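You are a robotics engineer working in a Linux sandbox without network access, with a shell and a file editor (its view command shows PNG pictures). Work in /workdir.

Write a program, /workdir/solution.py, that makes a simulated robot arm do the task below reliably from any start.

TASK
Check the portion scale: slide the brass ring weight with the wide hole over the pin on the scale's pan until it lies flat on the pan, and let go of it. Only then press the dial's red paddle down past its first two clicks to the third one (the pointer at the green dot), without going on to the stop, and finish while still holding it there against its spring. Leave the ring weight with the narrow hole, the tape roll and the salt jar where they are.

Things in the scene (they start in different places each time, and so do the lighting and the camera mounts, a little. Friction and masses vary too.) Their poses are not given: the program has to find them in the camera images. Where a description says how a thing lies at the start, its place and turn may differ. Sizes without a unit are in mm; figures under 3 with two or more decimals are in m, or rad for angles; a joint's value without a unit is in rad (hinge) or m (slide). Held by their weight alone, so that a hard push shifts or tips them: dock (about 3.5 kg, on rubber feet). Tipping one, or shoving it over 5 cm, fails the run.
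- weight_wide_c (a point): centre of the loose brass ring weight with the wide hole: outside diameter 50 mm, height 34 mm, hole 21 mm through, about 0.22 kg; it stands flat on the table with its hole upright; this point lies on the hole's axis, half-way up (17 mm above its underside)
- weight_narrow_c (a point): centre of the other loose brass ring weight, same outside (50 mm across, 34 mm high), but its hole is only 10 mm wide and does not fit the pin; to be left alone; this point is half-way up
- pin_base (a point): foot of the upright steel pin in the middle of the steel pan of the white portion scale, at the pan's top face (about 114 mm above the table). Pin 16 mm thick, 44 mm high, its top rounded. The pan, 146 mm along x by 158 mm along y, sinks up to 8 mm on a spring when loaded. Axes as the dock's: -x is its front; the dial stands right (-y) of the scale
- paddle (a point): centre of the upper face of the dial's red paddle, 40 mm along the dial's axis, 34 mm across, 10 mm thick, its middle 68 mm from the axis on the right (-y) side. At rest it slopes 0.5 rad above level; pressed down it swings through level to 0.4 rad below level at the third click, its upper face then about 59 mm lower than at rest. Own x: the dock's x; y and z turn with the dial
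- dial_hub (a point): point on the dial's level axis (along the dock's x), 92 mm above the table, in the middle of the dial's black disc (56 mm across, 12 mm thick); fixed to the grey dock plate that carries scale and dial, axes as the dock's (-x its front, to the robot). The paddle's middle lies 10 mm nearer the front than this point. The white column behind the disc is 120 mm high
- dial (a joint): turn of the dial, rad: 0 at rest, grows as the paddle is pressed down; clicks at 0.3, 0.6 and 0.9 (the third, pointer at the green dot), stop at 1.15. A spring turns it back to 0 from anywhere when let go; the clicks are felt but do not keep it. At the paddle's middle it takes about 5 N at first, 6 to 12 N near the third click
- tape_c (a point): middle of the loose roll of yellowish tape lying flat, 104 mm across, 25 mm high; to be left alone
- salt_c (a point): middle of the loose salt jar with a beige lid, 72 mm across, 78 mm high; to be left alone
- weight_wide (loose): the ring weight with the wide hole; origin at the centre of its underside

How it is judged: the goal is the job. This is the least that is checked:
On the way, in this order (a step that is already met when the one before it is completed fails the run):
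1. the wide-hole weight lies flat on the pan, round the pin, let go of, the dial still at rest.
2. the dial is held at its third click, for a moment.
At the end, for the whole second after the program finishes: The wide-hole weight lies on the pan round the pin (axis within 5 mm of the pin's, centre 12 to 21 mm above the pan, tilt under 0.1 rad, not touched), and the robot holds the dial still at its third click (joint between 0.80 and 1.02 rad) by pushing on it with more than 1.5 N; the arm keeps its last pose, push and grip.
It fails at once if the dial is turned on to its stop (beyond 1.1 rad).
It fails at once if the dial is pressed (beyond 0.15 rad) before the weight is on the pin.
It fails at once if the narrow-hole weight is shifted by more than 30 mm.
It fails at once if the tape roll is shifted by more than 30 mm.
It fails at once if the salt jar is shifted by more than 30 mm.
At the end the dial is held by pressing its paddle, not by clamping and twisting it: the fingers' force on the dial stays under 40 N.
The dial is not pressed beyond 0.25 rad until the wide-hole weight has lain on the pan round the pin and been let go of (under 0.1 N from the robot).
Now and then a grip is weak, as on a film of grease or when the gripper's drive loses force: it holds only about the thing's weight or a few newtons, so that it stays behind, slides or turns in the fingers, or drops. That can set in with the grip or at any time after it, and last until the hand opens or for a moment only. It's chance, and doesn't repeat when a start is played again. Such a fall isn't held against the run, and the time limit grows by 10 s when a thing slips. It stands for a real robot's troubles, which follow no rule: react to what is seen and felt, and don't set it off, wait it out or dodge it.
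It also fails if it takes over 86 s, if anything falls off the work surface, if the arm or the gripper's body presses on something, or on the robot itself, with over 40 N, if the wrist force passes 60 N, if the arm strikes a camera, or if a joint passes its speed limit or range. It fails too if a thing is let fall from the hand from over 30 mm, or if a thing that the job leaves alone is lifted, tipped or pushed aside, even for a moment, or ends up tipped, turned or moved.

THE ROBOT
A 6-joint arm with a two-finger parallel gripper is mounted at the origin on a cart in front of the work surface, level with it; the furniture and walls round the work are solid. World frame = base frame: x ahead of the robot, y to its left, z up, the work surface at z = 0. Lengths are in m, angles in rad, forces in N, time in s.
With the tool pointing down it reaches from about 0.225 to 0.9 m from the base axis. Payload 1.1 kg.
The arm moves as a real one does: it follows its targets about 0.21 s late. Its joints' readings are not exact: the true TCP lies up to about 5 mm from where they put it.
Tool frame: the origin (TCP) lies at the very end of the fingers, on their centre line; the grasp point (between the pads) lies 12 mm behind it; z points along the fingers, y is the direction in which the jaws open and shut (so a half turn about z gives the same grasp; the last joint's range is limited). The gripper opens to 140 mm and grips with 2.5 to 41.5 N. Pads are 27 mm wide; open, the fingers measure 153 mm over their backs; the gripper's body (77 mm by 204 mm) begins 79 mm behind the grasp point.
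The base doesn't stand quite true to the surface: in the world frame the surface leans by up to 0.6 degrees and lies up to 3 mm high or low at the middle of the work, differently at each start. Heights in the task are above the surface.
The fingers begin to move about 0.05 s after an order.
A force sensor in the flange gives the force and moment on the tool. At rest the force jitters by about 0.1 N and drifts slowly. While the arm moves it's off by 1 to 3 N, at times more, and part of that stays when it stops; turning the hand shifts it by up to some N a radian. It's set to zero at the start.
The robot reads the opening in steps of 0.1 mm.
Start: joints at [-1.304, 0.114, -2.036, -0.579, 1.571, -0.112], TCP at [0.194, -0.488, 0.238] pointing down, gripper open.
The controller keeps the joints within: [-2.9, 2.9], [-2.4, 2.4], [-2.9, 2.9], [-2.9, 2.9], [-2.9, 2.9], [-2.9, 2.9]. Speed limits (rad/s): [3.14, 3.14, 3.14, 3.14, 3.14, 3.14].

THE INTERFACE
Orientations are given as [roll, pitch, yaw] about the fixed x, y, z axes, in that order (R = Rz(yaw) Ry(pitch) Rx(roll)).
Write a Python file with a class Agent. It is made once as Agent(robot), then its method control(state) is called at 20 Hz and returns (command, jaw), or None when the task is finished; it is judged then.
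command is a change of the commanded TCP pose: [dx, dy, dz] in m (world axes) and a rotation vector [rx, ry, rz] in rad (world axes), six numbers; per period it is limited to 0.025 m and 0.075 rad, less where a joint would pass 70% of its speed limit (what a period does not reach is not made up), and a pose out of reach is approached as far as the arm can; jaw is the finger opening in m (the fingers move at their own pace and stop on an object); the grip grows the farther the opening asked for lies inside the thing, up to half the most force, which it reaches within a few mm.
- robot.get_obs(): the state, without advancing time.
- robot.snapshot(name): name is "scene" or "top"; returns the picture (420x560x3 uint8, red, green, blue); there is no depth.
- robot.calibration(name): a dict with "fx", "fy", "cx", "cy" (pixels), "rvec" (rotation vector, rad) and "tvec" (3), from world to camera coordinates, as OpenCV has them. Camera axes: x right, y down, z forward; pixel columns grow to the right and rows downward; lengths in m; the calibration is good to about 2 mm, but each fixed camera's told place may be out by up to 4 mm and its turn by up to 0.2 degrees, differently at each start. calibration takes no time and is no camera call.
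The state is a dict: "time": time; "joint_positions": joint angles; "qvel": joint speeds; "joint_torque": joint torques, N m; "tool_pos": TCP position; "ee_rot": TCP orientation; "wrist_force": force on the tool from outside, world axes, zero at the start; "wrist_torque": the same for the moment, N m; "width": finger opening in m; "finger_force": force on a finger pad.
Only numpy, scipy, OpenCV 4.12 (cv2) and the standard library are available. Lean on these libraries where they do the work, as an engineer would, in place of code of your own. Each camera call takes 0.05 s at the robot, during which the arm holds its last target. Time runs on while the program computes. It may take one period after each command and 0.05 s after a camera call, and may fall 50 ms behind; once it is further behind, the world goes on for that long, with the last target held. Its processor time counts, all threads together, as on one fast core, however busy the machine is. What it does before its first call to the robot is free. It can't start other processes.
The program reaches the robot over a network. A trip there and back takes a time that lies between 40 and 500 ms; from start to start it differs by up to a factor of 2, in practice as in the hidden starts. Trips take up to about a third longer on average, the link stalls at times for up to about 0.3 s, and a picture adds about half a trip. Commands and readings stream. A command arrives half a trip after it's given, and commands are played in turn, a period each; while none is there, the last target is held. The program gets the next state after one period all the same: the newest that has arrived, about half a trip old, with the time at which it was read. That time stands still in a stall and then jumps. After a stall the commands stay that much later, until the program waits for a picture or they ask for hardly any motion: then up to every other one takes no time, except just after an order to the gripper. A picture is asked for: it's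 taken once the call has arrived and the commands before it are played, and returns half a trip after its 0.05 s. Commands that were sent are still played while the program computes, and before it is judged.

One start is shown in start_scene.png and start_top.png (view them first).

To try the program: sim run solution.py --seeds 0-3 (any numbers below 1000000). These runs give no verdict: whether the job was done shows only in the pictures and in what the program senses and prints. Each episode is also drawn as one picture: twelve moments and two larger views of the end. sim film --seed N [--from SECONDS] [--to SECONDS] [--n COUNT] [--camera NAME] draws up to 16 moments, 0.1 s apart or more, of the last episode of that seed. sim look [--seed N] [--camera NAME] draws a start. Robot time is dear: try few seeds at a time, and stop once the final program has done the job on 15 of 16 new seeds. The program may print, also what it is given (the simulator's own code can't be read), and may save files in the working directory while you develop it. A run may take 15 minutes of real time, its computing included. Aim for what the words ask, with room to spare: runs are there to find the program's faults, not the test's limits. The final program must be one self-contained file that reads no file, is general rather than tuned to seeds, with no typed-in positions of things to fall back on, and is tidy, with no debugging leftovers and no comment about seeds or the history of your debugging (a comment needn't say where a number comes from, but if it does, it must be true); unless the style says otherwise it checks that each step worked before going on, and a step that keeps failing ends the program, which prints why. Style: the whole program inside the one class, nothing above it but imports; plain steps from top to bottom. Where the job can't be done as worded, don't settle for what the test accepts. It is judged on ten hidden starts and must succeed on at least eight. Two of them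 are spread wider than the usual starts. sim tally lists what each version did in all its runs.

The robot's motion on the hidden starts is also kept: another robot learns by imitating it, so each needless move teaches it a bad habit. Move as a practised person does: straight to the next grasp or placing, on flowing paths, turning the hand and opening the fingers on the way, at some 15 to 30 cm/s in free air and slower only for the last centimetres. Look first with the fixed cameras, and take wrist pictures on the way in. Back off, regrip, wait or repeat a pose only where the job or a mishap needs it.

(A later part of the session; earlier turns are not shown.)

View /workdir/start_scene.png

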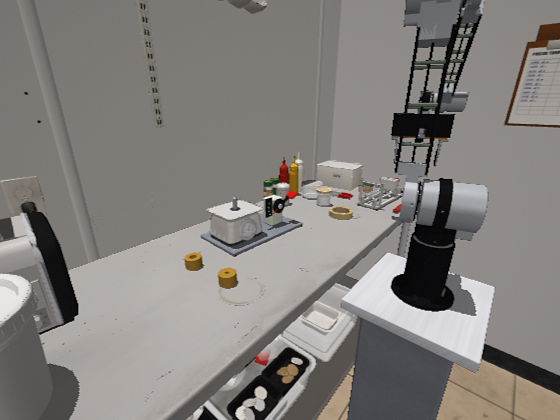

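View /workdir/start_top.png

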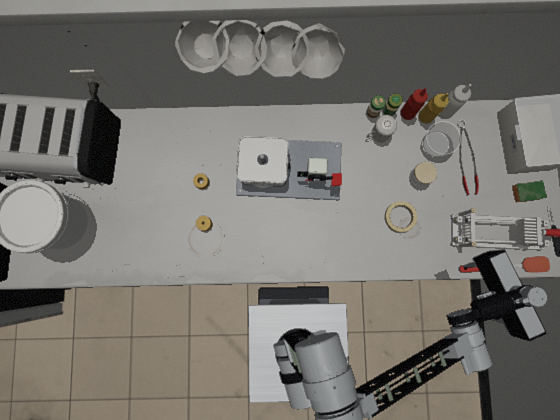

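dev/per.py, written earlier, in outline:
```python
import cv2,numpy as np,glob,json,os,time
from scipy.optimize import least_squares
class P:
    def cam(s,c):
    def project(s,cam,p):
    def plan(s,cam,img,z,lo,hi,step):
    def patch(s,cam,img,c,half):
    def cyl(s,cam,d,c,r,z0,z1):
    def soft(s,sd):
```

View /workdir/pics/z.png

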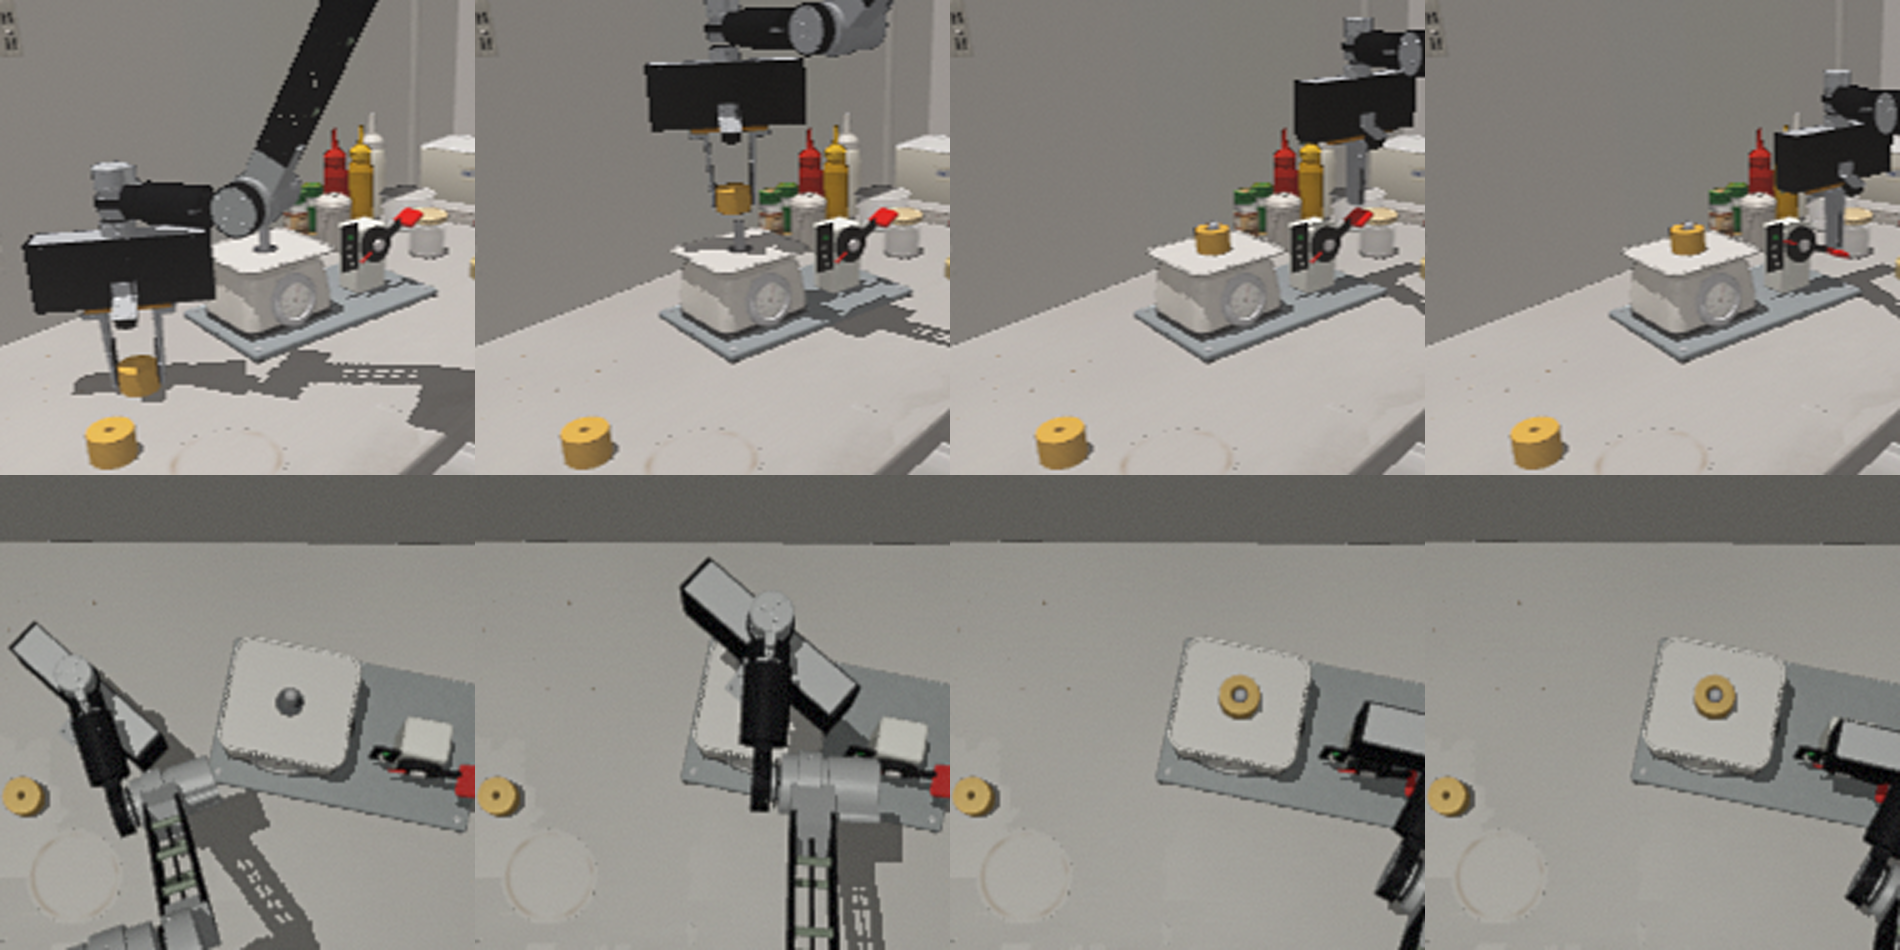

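```bash
cd /workdir; cat > dev/t3.py <<'E'
import sys; sys.path.insert(0,'dev')
from per import *
import pickle
s=P(); c=json.load(open('data/594609.json')); top=s.cam(c['top']); sc=s.cam(c['scene'])
L,Pi=pickle.load(open('data/v0.pkl','rb'))
def tri(a,b):
    A=[]
    for cam,u in((sc,a),(top,b)): A+=[u[0]*cam['P'][2]-cam['P'][0],u[1]*cam['P'][2]-cam['P'][1]]
    v=np.linalg.svd(np.array(A))[2][-1]; return v[:3]/v[3]
print(tri((244.8,182.8),(235,204)))
out=[]
for idx,box in((0,(150,150,270,270)),(2,(200,90,320,210)),(6,(250,115,370,235))):
    im=Pi[idx][1]; o=Pi[idx][2]; k=5
    x=cv2.resize(im[box[1]:box[3],box[0]:box[2]],None,fx=k,fy=k,interpolation=cv2.INTER_CUBIC).copy()
    y=o['ee_rot'][2]; ex=np.array([np.cos(y),np.sin(y),0]); ey=np.array([-np.sin(y),np.cos(y),0])
    def dot(p,col): 
        u=(s.project(sc,p)+.5-box[:2])*k; cv2.circle(x,tuple(u.astype(int)),2,col,-1)
    for h in (0,.05,.091,.15,.2): dot(o['tool_pos']+[0,0,h],(0,255,0))
    for a in(-1,1):
        for b in(-1,1): dot(o['tool_pos']+[0,0,.091]+a*.0385*ex+b*.102*ey,(255,0,255))
    out.append(x)
cv2.imwrite('pics/z.png',np.hstack(out)[:,:,::-1])
E
python dev/t3.py; sim film --seed 0 --from 6 --to 30 --n 4 --camera scene
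```

View /workdir/pics/z.png

View /workdir/pics/film_17_0.png

```text
[0.452466   0.18914405 0.23750899]
picture: /workdir/pics/part_0_0.png
```

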